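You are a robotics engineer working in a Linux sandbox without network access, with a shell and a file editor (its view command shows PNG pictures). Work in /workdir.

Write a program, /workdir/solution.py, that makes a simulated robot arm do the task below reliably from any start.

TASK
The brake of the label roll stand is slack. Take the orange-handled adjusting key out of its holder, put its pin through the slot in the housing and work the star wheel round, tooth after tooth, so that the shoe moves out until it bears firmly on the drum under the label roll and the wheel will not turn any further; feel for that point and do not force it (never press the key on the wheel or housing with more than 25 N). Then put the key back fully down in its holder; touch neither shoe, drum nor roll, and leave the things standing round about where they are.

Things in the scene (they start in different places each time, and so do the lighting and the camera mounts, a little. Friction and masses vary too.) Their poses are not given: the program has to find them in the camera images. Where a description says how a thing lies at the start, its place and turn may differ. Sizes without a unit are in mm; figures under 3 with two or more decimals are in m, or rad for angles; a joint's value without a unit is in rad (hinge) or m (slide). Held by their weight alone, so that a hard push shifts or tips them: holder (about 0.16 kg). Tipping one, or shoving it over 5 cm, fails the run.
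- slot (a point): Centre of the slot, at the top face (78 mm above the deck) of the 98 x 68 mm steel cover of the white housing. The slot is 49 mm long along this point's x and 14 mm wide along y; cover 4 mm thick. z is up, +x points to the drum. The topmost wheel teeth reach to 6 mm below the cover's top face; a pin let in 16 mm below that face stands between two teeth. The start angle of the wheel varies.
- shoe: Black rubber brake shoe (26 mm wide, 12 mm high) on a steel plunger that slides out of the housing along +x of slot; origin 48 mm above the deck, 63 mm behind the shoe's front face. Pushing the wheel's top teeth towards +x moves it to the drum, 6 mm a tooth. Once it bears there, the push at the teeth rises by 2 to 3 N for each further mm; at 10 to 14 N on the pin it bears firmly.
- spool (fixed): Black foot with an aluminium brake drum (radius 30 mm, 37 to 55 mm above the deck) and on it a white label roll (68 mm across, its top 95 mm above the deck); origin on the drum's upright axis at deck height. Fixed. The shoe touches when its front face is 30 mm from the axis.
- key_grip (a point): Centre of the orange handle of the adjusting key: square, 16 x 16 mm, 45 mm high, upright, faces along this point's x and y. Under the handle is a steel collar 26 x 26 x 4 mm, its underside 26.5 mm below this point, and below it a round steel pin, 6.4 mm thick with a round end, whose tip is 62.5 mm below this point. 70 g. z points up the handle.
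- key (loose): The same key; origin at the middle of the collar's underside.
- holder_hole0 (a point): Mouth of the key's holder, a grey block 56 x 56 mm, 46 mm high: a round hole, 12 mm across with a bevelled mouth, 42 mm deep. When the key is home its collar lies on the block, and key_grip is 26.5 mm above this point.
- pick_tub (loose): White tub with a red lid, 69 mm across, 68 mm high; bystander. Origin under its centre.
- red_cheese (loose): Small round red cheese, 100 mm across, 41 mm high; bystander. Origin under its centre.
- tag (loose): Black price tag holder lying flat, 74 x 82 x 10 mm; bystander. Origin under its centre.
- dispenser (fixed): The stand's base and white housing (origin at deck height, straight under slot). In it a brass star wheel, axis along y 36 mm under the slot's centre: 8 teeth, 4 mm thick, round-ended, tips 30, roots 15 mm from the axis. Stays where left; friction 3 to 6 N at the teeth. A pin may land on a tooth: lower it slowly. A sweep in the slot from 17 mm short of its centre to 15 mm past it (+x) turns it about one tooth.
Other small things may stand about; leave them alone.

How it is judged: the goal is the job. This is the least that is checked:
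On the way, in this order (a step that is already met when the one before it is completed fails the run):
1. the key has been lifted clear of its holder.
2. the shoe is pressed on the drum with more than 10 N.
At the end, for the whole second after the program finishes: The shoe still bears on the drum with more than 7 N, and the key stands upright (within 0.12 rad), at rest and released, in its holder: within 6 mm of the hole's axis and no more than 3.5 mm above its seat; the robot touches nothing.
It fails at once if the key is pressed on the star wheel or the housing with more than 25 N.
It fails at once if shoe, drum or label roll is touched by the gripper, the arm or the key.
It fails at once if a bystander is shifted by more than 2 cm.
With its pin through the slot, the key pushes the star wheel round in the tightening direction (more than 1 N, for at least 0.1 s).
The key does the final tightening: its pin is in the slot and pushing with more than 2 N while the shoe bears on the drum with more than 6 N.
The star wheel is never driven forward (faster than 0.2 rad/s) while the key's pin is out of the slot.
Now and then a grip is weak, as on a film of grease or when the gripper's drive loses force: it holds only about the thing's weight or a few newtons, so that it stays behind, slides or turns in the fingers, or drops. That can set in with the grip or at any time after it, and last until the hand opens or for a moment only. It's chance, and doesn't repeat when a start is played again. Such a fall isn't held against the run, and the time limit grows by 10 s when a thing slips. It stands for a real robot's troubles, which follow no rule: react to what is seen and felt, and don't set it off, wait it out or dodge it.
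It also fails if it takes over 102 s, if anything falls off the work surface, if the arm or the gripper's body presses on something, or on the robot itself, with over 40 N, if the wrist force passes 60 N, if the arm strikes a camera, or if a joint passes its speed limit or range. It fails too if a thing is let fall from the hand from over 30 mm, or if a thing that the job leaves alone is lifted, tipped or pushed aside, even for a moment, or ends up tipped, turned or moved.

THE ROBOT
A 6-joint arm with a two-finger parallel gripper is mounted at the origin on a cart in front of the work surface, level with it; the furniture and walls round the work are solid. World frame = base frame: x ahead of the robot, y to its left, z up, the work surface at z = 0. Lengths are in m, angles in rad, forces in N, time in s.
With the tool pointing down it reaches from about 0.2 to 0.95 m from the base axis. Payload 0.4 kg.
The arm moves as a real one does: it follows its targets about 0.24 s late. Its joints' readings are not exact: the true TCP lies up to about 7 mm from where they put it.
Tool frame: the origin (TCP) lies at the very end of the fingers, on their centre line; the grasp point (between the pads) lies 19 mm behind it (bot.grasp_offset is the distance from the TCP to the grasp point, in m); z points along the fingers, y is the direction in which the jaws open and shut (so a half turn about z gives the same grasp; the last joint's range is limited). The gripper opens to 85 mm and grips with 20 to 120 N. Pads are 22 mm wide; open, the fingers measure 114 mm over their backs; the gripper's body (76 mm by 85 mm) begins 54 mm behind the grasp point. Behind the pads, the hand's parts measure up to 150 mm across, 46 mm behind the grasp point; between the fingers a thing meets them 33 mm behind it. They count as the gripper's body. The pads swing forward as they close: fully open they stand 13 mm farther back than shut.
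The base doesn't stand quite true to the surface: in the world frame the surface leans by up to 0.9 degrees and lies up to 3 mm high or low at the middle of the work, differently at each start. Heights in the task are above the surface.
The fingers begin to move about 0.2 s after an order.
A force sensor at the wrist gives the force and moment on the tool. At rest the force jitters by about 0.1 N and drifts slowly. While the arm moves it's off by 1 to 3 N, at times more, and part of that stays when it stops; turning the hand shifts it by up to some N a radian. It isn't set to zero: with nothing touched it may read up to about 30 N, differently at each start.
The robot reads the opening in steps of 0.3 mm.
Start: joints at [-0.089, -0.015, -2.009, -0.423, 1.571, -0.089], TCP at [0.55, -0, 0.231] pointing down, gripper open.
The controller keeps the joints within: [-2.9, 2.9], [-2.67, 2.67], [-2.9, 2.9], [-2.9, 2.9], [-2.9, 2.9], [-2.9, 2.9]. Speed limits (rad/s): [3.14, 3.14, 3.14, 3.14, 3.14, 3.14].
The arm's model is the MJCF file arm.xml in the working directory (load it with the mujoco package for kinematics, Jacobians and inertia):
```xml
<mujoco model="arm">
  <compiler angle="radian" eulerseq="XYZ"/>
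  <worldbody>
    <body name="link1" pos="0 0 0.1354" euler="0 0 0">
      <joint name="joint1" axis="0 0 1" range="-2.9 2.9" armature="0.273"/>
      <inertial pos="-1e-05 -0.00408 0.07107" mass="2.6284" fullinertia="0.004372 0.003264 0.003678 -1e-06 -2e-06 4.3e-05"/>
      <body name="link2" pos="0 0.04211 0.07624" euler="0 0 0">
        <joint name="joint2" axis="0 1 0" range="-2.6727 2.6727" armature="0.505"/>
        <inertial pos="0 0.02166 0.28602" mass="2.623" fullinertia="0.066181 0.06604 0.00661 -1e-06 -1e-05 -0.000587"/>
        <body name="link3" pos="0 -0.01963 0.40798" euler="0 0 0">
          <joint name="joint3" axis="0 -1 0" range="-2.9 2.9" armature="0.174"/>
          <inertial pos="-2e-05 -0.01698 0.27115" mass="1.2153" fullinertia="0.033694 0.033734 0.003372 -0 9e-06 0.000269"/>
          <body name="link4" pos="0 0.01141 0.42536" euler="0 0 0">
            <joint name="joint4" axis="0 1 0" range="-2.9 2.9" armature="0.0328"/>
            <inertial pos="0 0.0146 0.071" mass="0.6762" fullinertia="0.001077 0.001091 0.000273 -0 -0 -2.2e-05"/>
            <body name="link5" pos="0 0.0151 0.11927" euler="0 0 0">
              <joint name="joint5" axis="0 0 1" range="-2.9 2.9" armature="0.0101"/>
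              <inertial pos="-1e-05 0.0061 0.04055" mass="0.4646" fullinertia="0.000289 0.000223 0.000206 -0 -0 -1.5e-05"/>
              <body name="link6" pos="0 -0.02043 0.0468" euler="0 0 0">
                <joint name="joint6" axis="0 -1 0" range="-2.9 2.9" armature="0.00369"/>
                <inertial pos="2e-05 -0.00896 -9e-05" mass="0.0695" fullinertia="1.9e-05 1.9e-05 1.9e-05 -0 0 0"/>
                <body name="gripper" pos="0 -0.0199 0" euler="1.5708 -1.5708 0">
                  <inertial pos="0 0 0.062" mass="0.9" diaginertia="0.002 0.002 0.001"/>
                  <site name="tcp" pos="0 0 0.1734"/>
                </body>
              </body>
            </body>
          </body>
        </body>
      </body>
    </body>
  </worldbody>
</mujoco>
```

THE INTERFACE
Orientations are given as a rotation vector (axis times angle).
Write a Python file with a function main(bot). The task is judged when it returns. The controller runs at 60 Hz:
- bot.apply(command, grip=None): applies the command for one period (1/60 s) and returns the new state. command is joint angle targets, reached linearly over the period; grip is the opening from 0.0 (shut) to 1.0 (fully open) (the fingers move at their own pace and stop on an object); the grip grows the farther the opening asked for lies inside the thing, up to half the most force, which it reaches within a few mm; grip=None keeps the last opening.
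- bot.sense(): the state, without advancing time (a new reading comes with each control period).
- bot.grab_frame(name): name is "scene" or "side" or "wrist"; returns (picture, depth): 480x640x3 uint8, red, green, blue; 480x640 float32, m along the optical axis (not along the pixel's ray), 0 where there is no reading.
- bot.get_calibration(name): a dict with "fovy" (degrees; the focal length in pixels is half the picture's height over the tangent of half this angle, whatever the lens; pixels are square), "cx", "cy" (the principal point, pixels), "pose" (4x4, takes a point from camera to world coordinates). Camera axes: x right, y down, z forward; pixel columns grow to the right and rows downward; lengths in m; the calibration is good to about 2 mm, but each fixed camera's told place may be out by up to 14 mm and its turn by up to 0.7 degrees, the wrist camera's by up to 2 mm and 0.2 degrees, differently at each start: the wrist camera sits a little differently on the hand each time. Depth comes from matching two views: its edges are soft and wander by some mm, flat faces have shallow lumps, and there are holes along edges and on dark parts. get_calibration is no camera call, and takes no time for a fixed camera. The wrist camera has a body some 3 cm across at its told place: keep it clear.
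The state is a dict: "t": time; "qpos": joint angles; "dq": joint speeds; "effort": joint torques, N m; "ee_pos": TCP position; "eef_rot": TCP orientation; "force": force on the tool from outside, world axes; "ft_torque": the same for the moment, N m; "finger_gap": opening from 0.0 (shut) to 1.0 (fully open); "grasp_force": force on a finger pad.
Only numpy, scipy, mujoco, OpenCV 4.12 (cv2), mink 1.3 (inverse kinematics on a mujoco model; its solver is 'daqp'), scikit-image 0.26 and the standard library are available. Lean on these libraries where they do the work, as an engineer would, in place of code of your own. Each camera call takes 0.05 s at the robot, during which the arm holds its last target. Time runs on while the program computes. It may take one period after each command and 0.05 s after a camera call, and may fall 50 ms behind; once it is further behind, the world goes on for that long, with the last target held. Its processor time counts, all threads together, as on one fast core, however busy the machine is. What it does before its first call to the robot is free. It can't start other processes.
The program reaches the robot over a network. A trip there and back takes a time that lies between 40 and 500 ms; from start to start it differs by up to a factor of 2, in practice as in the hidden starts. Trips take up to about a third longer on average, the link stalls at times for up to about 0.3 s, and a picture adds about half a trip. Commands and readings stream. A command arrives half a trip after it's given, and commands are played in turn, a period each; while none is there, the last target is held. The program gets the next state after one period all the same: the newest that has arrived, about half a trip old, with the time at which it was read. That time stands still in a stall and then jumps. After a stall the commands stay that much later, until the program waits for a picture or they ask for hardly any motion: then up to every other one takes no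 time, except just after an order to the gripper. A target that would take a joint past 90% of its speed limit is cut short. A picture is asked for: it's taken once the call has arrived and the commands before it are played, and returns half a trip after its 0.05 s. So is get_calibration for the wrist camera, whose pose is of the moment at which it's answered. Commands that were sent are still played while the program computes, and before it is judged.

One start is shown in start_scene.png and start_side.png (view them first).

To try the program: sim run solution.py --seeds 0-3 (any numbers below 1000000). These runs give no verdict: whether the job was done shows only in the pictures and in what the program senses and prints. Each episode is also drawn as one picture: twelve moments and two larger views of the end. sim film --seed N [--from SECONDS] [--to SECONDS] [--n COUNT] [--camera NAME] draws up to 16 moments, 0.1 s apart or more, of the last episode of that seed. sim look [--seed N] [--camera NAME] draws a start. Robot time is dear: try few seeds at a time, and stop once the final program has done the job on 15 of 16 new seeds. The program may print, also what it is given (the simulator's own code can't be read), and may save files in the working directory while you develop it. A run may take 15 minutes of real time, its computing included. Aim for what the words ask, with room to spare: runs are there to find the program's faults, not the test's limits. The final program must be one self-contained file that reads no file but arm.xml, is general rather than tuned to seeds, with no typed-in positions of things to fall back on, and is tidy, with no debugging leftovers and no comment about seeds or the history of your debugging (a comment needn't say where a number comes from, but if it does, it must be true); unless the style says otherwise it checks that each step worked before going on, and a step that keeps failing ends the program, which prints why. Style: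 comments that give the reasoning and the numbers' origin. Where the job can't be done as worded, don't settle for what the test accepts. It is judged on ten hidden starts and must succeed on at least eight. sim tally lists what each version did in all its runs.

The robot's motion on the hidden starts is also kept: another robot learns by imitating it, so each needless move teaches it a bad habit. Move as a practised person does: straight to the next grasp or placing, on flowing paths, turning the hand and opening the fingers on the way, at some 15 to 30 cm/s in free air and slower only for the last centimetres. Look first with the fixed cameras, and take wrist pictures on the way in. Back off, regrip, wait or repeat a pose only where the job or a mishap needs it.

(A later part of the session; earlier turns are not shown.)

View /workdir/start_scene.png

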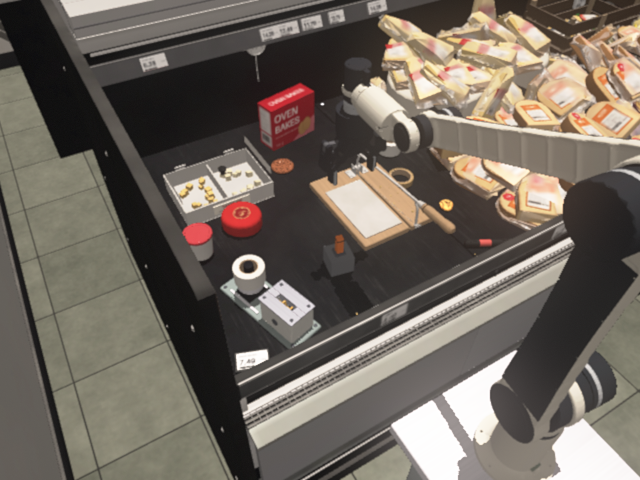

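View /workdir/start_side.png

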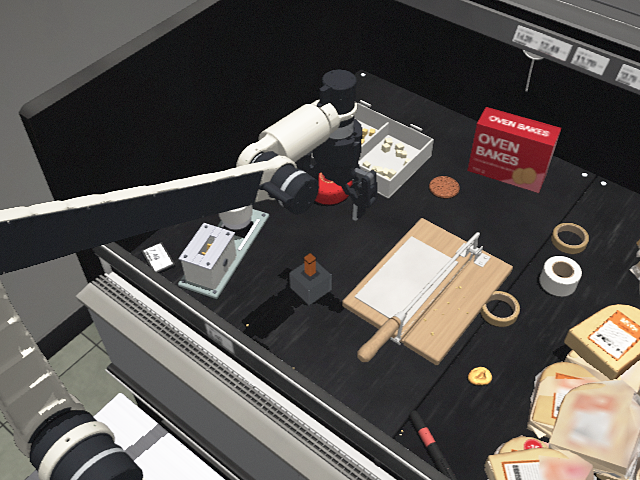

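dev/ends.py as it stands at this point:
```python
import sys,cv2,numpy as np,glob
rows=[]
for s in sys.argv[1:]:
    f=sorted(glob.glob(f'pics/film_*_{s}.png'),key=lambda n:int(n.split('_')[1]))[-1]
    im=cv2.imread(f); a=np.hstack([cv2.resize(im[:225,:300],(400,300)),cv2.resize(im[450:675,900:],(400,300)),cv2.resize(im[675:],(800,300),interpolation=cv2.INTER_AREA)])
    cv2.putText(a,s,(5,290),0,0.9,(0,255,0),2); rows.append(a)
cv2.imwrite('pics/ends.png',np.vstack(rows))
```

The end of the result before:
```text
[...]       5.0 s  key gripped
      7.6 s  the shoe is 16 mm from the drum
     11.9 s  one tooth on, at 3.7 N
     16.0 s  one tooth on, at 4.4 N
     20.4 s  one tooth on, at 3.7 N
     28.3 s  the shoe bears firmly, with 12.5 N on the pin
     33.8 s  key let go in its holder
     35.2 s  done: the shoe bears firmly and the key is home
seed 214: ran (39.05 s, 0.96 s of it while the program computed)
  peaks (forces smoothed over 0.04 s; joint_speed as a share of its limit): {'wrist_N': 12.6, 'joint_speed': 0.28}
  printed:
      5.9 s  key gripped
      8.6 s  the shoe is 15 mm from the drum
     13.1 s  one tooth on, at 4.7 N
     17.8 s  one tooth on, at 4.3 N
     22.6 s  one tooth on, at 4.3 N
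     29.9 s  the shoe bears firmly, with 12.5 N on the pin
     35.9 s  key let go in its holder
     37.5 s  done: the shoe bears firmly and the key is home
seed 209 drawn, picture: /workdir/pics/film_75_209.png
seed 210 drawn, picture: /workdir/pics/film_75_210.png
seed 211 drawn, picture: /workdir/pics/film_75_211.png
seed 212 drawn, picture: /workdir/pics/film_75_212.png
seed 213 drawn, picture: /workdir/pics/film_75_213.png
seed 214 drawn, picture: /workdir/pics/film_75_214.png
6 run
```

```bash
cd /workdir && python dev/ends.py 209 210 211 212 213 214; sim film --seed 210 --from 1.5 --to 10 --n 16
```

View /workdir/pics/ends.png

```text
picture: /workdir/pics/part_3_210.png
```

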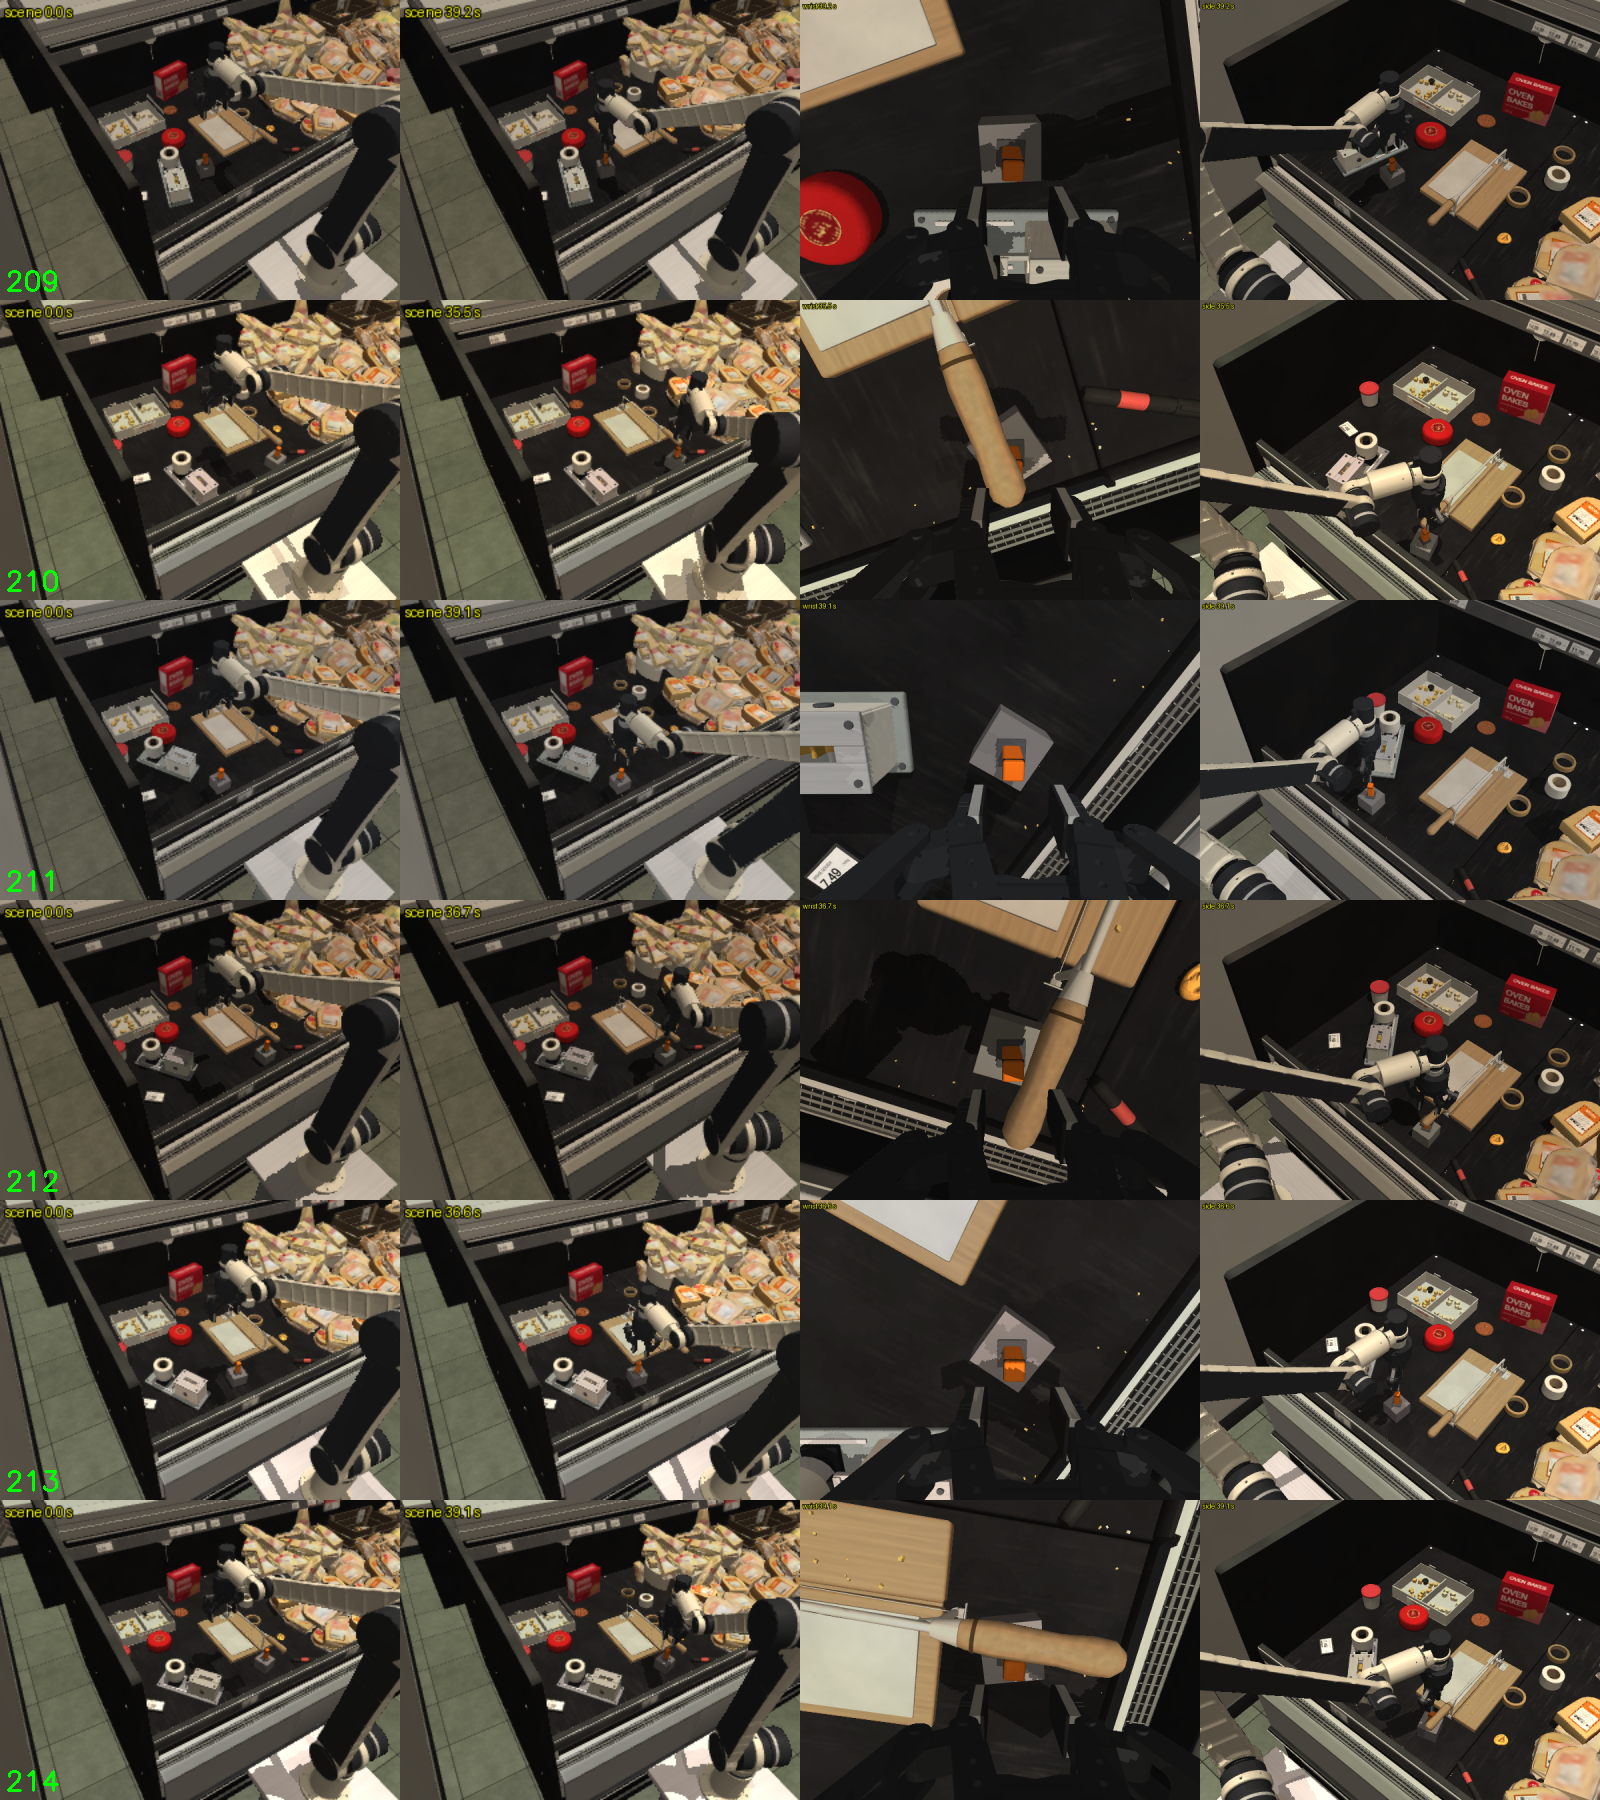

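View /workdir/pics/part_3_210.png

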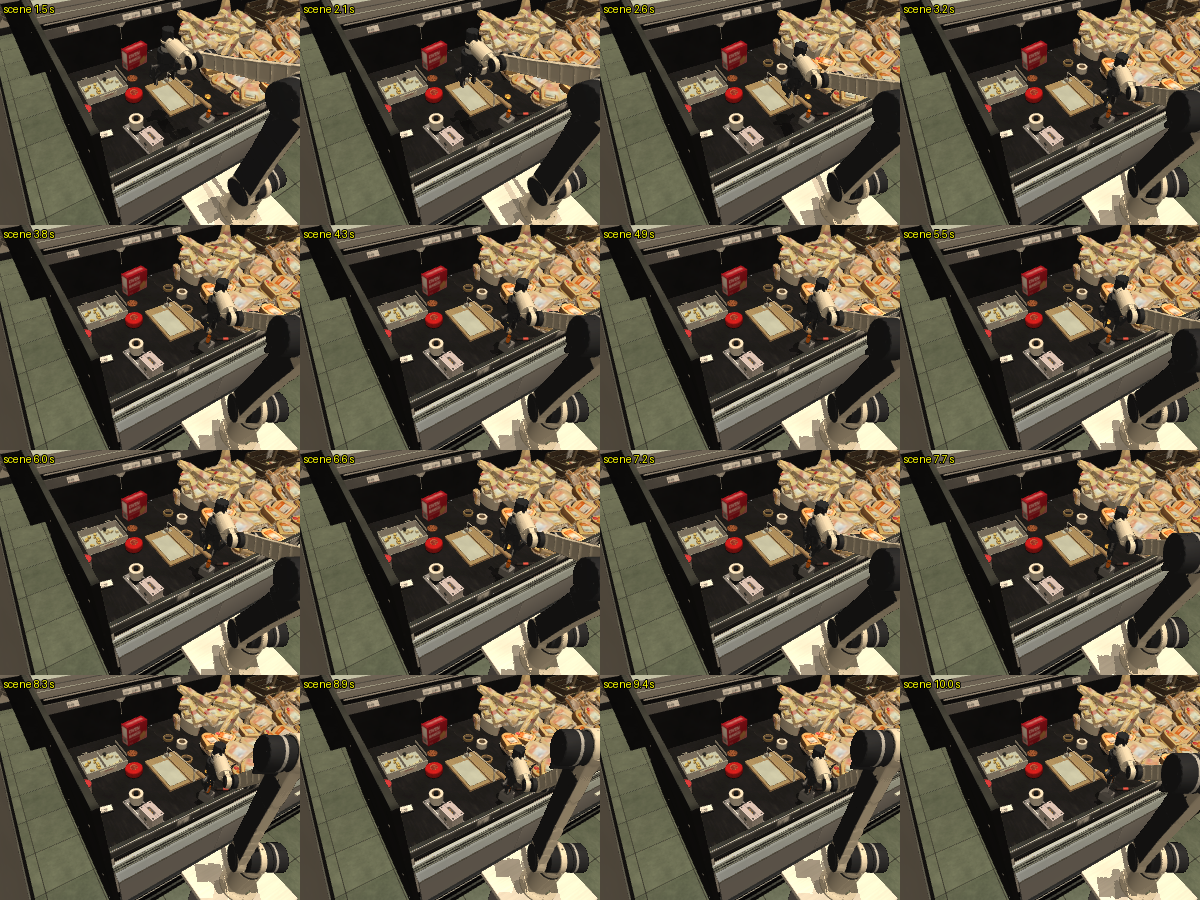

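```bash
cd /workdir && sim run solution.py --seeds 215-220 && python dev/ends.py 215 216 217 218 219 220
```

View /workdir/pics/ends.png

```text
seed 215: ran (33.98 s, 0.46 s of it while the program computed)
  peaks (forces smoothed over 0.04 s; joint_speed as a share of its limit): {'wrist_N': 13.0, 'joint_speed': 0.48}
  printed:
      5.2 s  key gripped
      8.0 s  the shoe is 13 mm from the drum
     14.2 s  one tooth on, at 4.3 N
     19.2 s  one tooth on, at 4.2 N
     25.1 s  the shoe bears firmly, with 12.6 N on the pin
     31.0 s  key let go in its holder
     32.6 s  done: the shoe bears firmly and the key is home
seed 216: ran (32.89 s, 0.45 s of it while the program computed)
  peaks (forces smoothed over 0.04 s; joint_speed as a share of its limit): {'wrist_N': 13.15, 'joint_speed': 0.47}
  printed:
      4.5 s  key gripped
      7.2 s  the shoe is 19 mm from the drum
     11.6 s  one tooth on, at 4.6 N
     15.7 s  one tooth on, at 4.1 N
     19.8 s  one tooth on, at 4.0 N
     24.6 s  the shoe bears firmly, with 12.5 N on the pin
     30.0 s  key let go in its holder
     31.5 s  done: the shoe bears firmly and the key is home
seed 217: ran (33.37 s, 0.44 s of it while the program computed)
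  peaks (forces smoothed over 0.04 s; joint_speed as a share of its limit): {'wrist_N': 12.53, 'joint_speed': 0.43}
  printed:
      5.2 s  key gripped
      7.6 s  the shoe is 12 mm from the drum
     12.9 s  one tooth on, at 4.3 N
     17.6 s  one tooth on, at 4.2 N
     24.5 s  the shoe bears firmly, with 12.5 N on the pin
     30.5 s  key let go in its holder
     32.0 s  done: the shoe bears firmly and the key is home
seed 218: ran (27.82 s, 0.52 s of it while the program computed)
  peaks (forces smoothed over 0.04 s; joint_speed as a share of its limit): {'wrist_N': 13.4, 'joint_speed': 0.44}
  printed:
      5.0 s  key gripped
      7.4 s  the shoe is 12 mm from the drum
     13.1 s  one tooth on, at 3.7 N
     19.2 s  the shoe bears firmly, with 12.5 N on the pin
     24.8 s  key let go in its holder
     26.3 s  done: the shoe bears firmly and the key is home
seed 219: ran (51.54 s, 1.0 s of it while the program computed)
  peaks (forces smoothed over 0.04 s; joint_speed as a share of its limit): {'wrist_N': 17.3, 'joint_speed': 0.49}
  printed:
      7.0 s  key gripped
      9.9 s  the shoe is 11 mm from the drum
     17.2 s  one tooth on, at 3.8 N
     23.5 s  one tooth on, at 6.8 N
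     31.9 s  the shoe bears firmly, with 12.5 N on the pin
     36.3 s  mishap: the pin missed the holder's hole
     41.2 s  mishap: the pin missed the holder's hole
     48.3 s  key let go in its holder
     50.0 s  done: the shoe bears firmly and the key is home
seed 220: ran (58.47 s, 1.06 s of it while the program computed)
  peaks (forces smoothed over 0.04 s; joint_speed as a share of its limit): {'wrist_N': 14.43, 'joint_speed': 0.53}
  printed:
      8.3 s  key gripped
     11.0 s  mishap: the key has shifted in the fingers
     18.7 s  key let go in its holder
     23.9 s  key gripped
     26.6 s  the shoe is 11 mm from the drum
     32.1 s  one tooth on, at 4.1 N
     37.0 s  one tooth on, at 3.8 N
     44.7 s  the shoe bears firmly, with 12.5 N on the pin
     48.9 s  mishap: the pin missed the holder's hole
     55.3 s  key let go in its holder
     56.9 s  done: the shoe bears firmly and the key is home
seed 215 drawn, picture: /workdir/pics/film_81_215.png
seed 216 drawn, picture: /workdir/pics/film_81_216.png
seed 217 drawn, picture: /workdir/pics/film_81_217.png
seed 218 drawn, picture: /workdir/pics/film_81_218.png
seed 219 drawn, picture: /workdir/pics/film_81_219.png
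seed 220 drawn, picture: /workdir/pics/film_81_220.png
6 run
```

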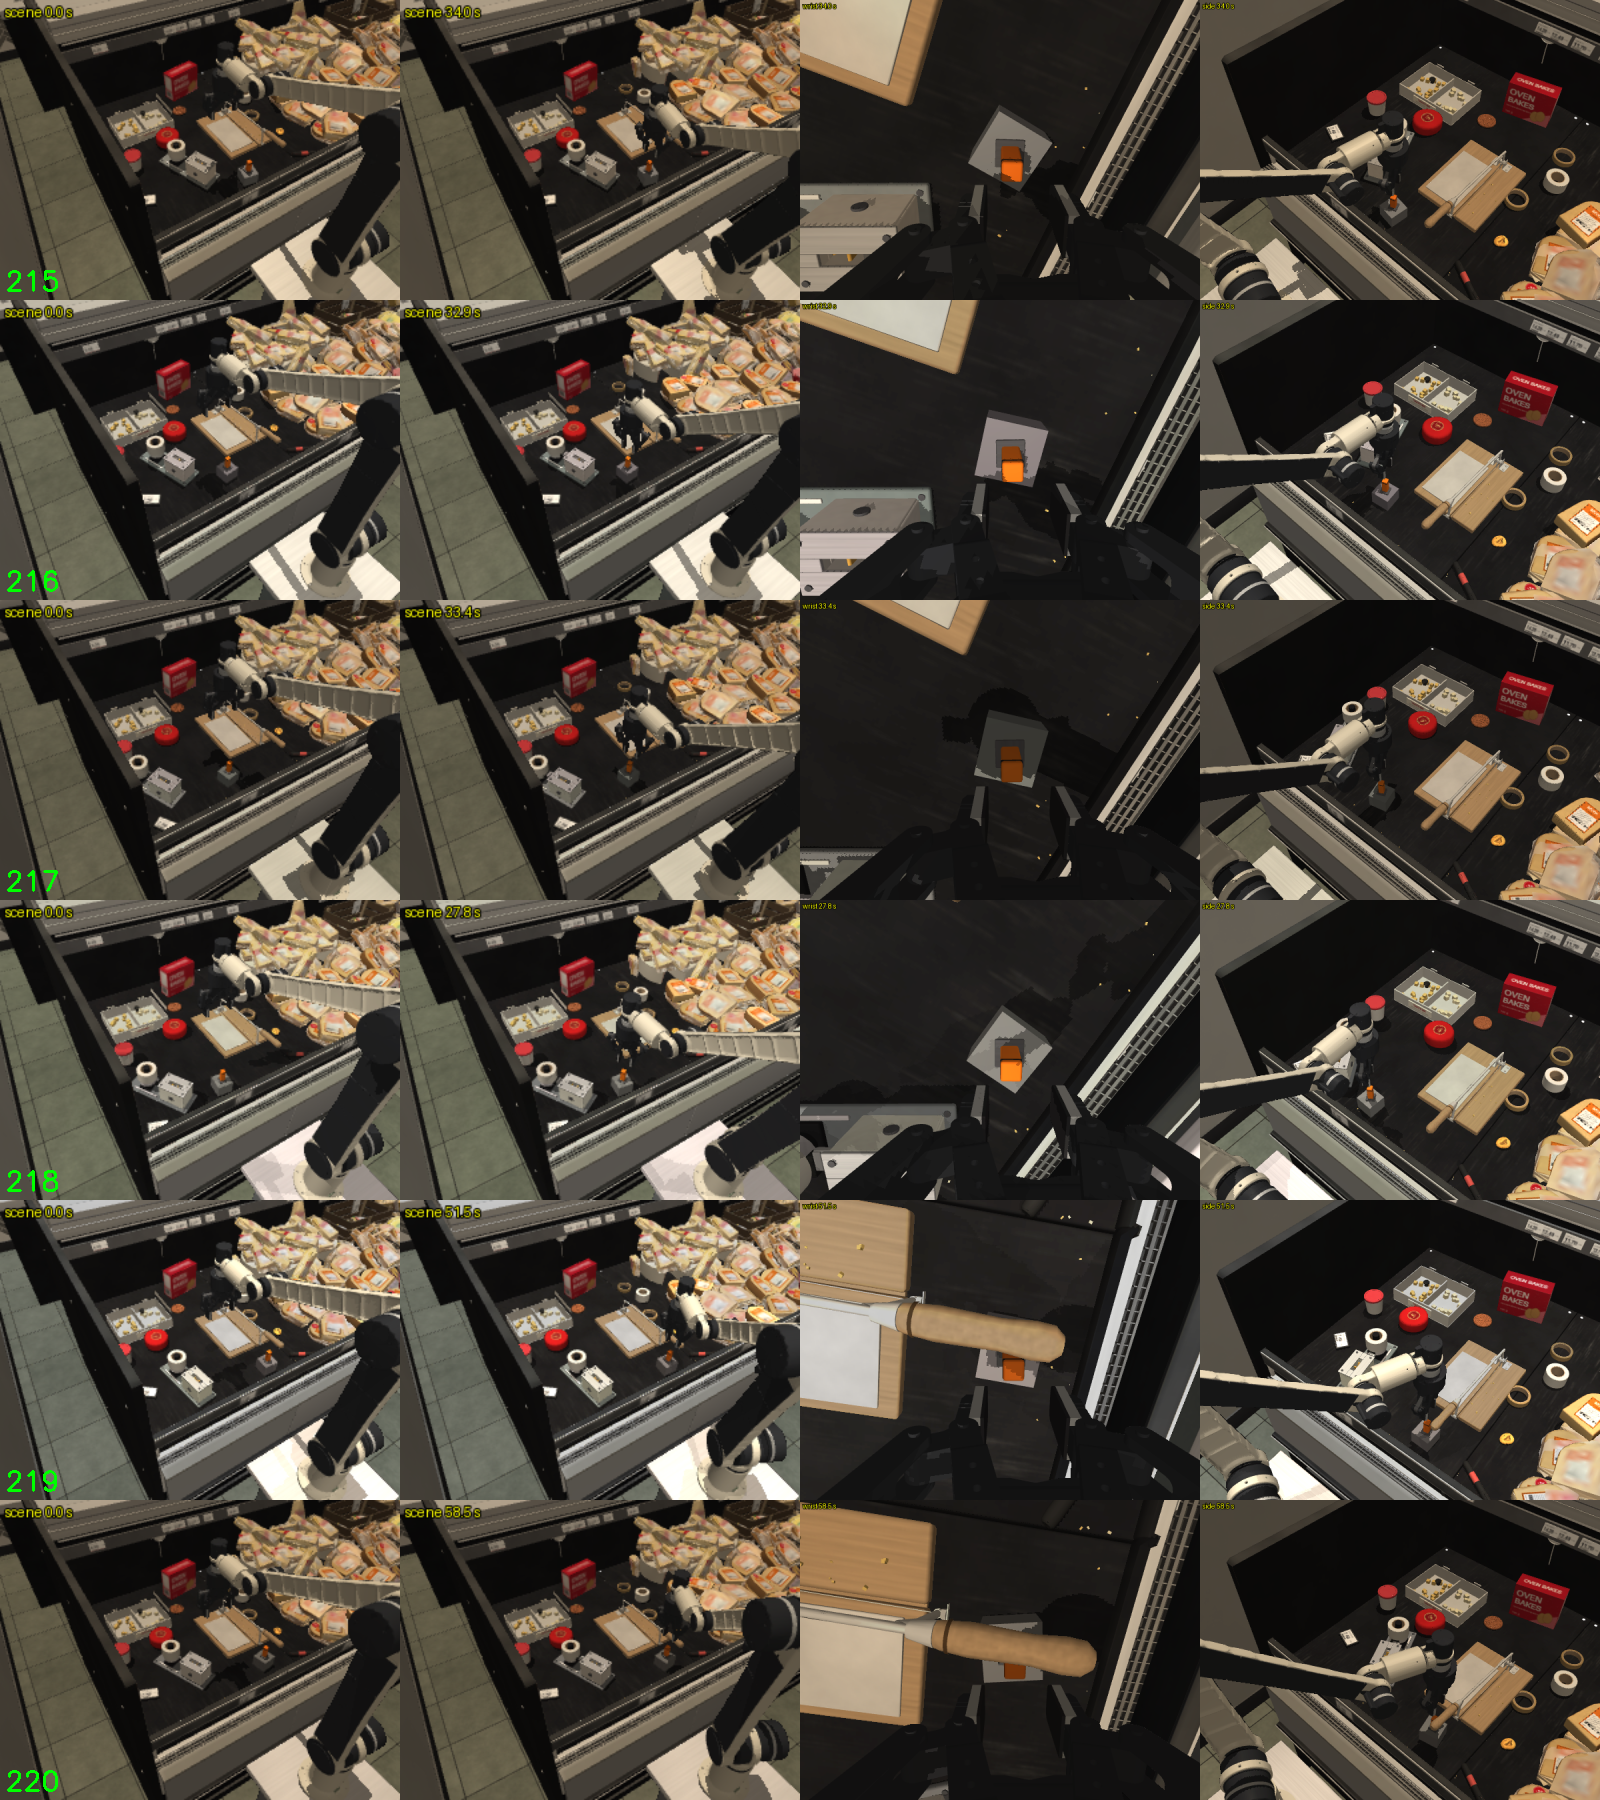

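```bash
cd /workdir && cat dev/run.py; cat dev/frames.py; cat dev/replay.py; ls data | tail -50
```

```text
import sys; sys.path[:0]=['/workdir/dev','/workdir']
import solution as S, numpy as np
from rec import record
def go(bot):
    job=S.Job(bot)
    try: job.run(); job.report('done')
    except S.Failure as f: job.report('giving up: %s'%f)
    finally:
        bot.extra.update({k:getattr(job,k,None) for k in ('slot','mouth','zero')})
def main(bot): record(go,bot)
_rec=record
def main(bot):
    def wrapped(r):
        go(r)
        g=np.array([l[2]['grasp_force'] for l in r.log]); t=np.array([l[2]['t'] for l in r.log]); o=np.array([l[1] for l in r.log]); gap=np.array([l[2]['finger_gap'] for l in r.log])*85
        w=(np.convolve(o==0,np.ones(70))[:len(o)]==70)&(o==0)&(g<50)
        if w.any(): print('LOW PAD FORCE %.1f-%.1f s, median %.1f N, gap %.1f-%.1f'%(t[w][0],t[w][-1],np.median(g[w]),gap[w].min(),gap[w].max()))
    _rec(wrapped,bot)
import sys,pickle,cv2,numpy as np
d=pickle.load(open('data/run_%s.pkl'%sys.argv[1],'rb'))
ims=[]
for i,(n,f,s,k) in enumerate(d['frames']):
    if n!='wrist' and len(sys.argv)<3: continue
    im=f[0][...,::-1].copy(); cv2.putText(im,'%d t=%.1f'%(i,s['t']),(5,20),0,.7,(0,255,255),2); ims.append(im)
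while len(ims)%3: ims.append(ims[0]*0)
cv2.imwrite('pics/a.png',np.vstack([np.hstack(ims[i:i+3]) for i in range(0,len(ims),3)]))
from off import *
class Fake:
    """Replays recorded pictures; the arm tracks perfectly."""
    def __init__(s,d): s.d=d; s.k=0; s.st=dict(d['frames'][0][2]); s.c=mink.Configuration(mujoco.MjModel.from_xml_path('arm.xml'))
    def sense(s): return s.st
    def get_calibration(s,n): return s.d['cal'][n][0]
    def grab_frame(s,n):
        m,f,st,_=s.d['frames'][s.k]; s.k+=1; assert m==n; s.st=dict(st); return f
    def apply(s,q,grip=None):
        s.c.update(q); M=s.c.get_transform_frame_to_world('tcp','site').as_matrix()
        s.st=dict(s.st,qpos=q,t=s.st['t']+DT,ee_pos=M[:3,3],eef_rot=Rotation.from_matrix(M[:3,:3]).as_rotvec(),finger_gap=max(grip,15.2/85),grasp_force=59*(grip==0)); return s.st
if __name__=='__main__':
  for tag in sys.argv[1:]:
    d=pickle.load(open('data/run_%s.pkl'%tag,'rb')); j=Job(Fake(d))
    print(tag)
    t=time.time(); j.survey(); print('\n survey',desc(j.arm.target),'slot',desc(j.slot),'final',desc(d['extra']['slot']))
    j.grasp(j.find_key()); print(' grasp',desc(j.arm.target),'front',j.front)
    if not tag.startswith('drop'):
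        j.arm.glide(*j.rising(),(j.pin_at(0,-.015),FAST)); j.arm.look=None; t=time.time()
        try: j.put_back()
        except TypeError: print(' back',desc(j.arm.target),round(time.time()-t,2))
    if tag.startswith('drop'):
        j.arm.glide(*j.rising()); j.arm.glide((T(d['frames'][4][2]),FAST)); j.withdraw(); j.grasp(j.find_key()); print(desc(j.arm.target),np.degrees(angle_between(j.held,UPRIGHT_HOLD)))
        try: j.lay_aside() if angle_between(j.held,UPRIGHT_HOLD)>STEEPEST_PITCH else j.put_back()
        except (IndexError,Failure) as e: print('\n',repr(e),desc(j.arm.target))
cap0_1162707.pkl
cap0_1176257.pkl
cap0_1251936.pkl
cap0_1256934.pkl
cap0_1269956.pkl
cap0_1270996.pkl
cap0_1288467.pkl
cap0_1303401.pkl
cap0_1378969.pkl
cap0_1402178.pkl
cap0_1407300.pkl
cap0_1421395.pkl
cap0_1427172.pkl
cap0_1438361.pkl
cap0_1470002.pkl
cap0_1474441.pkl
cap0_1495204.pkl
cap0_1505357.pkl
cap0_1540440.pkl
cap0_1573340.pkl
cap0_1574445.pkl
cap0_1577513.pkl
cap0_1592802.pkl
cap0_1608592.pkl
run_1222.pkl
run_4377.pkl
run_4738.pkl
run_4811.pkl
run_4880.pkl
run_5291.pkl
run_6134.pkl
run_6696.pkl
run_6960.pkl
run_7227.pkl
run_8188.pkl
run_8706.pkl
run_9436.pkl
run_9767.pkl
run_9838.pkl
run_9949.pkl
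run_drop1.pkl
run_drop2.pkl
run_drop3.pkl
run_drop4.pkl
run_hidden.pkl
run_jam.pkl
```

```bash
cd /workdir && sim run dev/run.py --seeds 219-220; ls -t data | head -2; cat dev/off.py
```

```text
seed 219: ran (51.99 s, 0.99 s of it while the program computed)
  peaks (forces smoothed over 0.04 s; joint_speed as a share of its limit): {'wrist_N': 15.71, 'joint_speed': 0.49}
  printed:
      6.9 s  key gripped
      9.9 s  the shoe is 12 mm from the drum
     17.1 s  one tooth on, at 3.8 N
     23.5 s  one tooth on, at 7.3 N
     32.0 s  the shoe bears firmly, with 12.5 N on the pin
     36.5 s  mishap: the pin missed the holder's hole
     41.5 s  mishap: the pin missed the holder's hole
     48.7 s  key let go in its holder
     50.2 s  done
    tag 7848
seed 220: ran (59.34 s, 1.02 s of it while the program computed)
  peaks (forces smoothed over 0.04 s; joint_speed as a share of its limit): {'wrist_N': 12.38, 'joint_speed': 0.53}
  printed:
      8.3 s  key gripped
     10.9 s  mishap: the key has shifted in the fingers
     18.8 s  key let go in its holder
     22.1 s  key gripped
     25.9 s  the shoe is 12 mm from the drum
     31.5 s  one tooth on, at 3.8 N
     36.3 s  one tooth on, at 4.2 N
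     44.6 s  the shoe bears firmly, with 12.5 N on the pin
     48.8 s  mishap: the pin missed the holder's hole
     56.3 s  key let go in its holder
     57.8 s  done
    tag 9784
seed 219 drawn, picture: /workdir/pics/film_83_219.png
seed 220 drawn, picture: /workdir/pics/film_83_220.png
2 run
run_9784.pkl
run_7848.pkl
import sys,pickle,time; sys.path[:0]=['dev','.']
import solution; from solution import *
np.set_printoptions(precision=3,suppress=True,linewidth=170)
def T(s): return make_pose(Rotation.from_rotvec(s['eef_rot']).as_matrix(),s['ee_pos'])
def desc(K): return None if K is None else '%s %s'%((K[:3,3]*1e3).round(1),np.degrees(Rotation.from_matrix(K[:3,:3]).as_euler('xyz')).round(1))
def views(tag):
    d=pickle.load(open('data/run_%s.pkl'%tag,'rb')); cw,s=d['cal']['wrist']; mount=np.linalg.inv(T(s))@cw['pose']
    V={i:View(f,cw,T(s)@mount) if n=='wrist' else View(f,d['cal'][n][0],d['cal'][n][0]['pose']) for i,(n,f,s,_) in enumerate(d['frames'])}
    return d,V,{i:T(f[2]) for i,f in enumerate(d['frames'])}
def draw(v,K,c=None,z=5,r=60):
    im=cv2.resize(v.rgb[...,::-1],None,fx=z,fy=z,interpolation=cv2.INTER_CUBIC)
    o=cv2.resize(v.orange().astype(np.uint8),None,fx=z,fy=z,interpolation=cv2.INTER_NEAREST)
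    cv2.drawContours(im,cv2.findContours(o,cv2.RETR_LIST,cv2.CHAIN_APPROX_NONE)[0],-1,(0,255,0),1)
    if K is not None:
        for h,w in ((4,8),(49,8),(0,13)):
            u=v.project(place(K,np.array([[w,w,h],[w,-w,h],[-w,-w,h],[-w,w,h]])*1e-3)); cv2.polylines(im,[((u+.5)*z).astype(np.int32)],True,(255,255,0),1)
        u=v.project(place(K,[[0,0,0],[0,0,-.036]])); cv2.polylines(im,[((u+.5)*z).astype(np.int32)],False,(0,0,255),2)
    c=(v.project(place(K,[0,0,.01]) if c is None else c)*z).astype(int); im=cv2.copyMakeBorder(im,r*z,r*z,r*z,r*z,0)
    return im[c[1]:c[1]+2*r*z,c[0]:c[0]+2*r*z]
```

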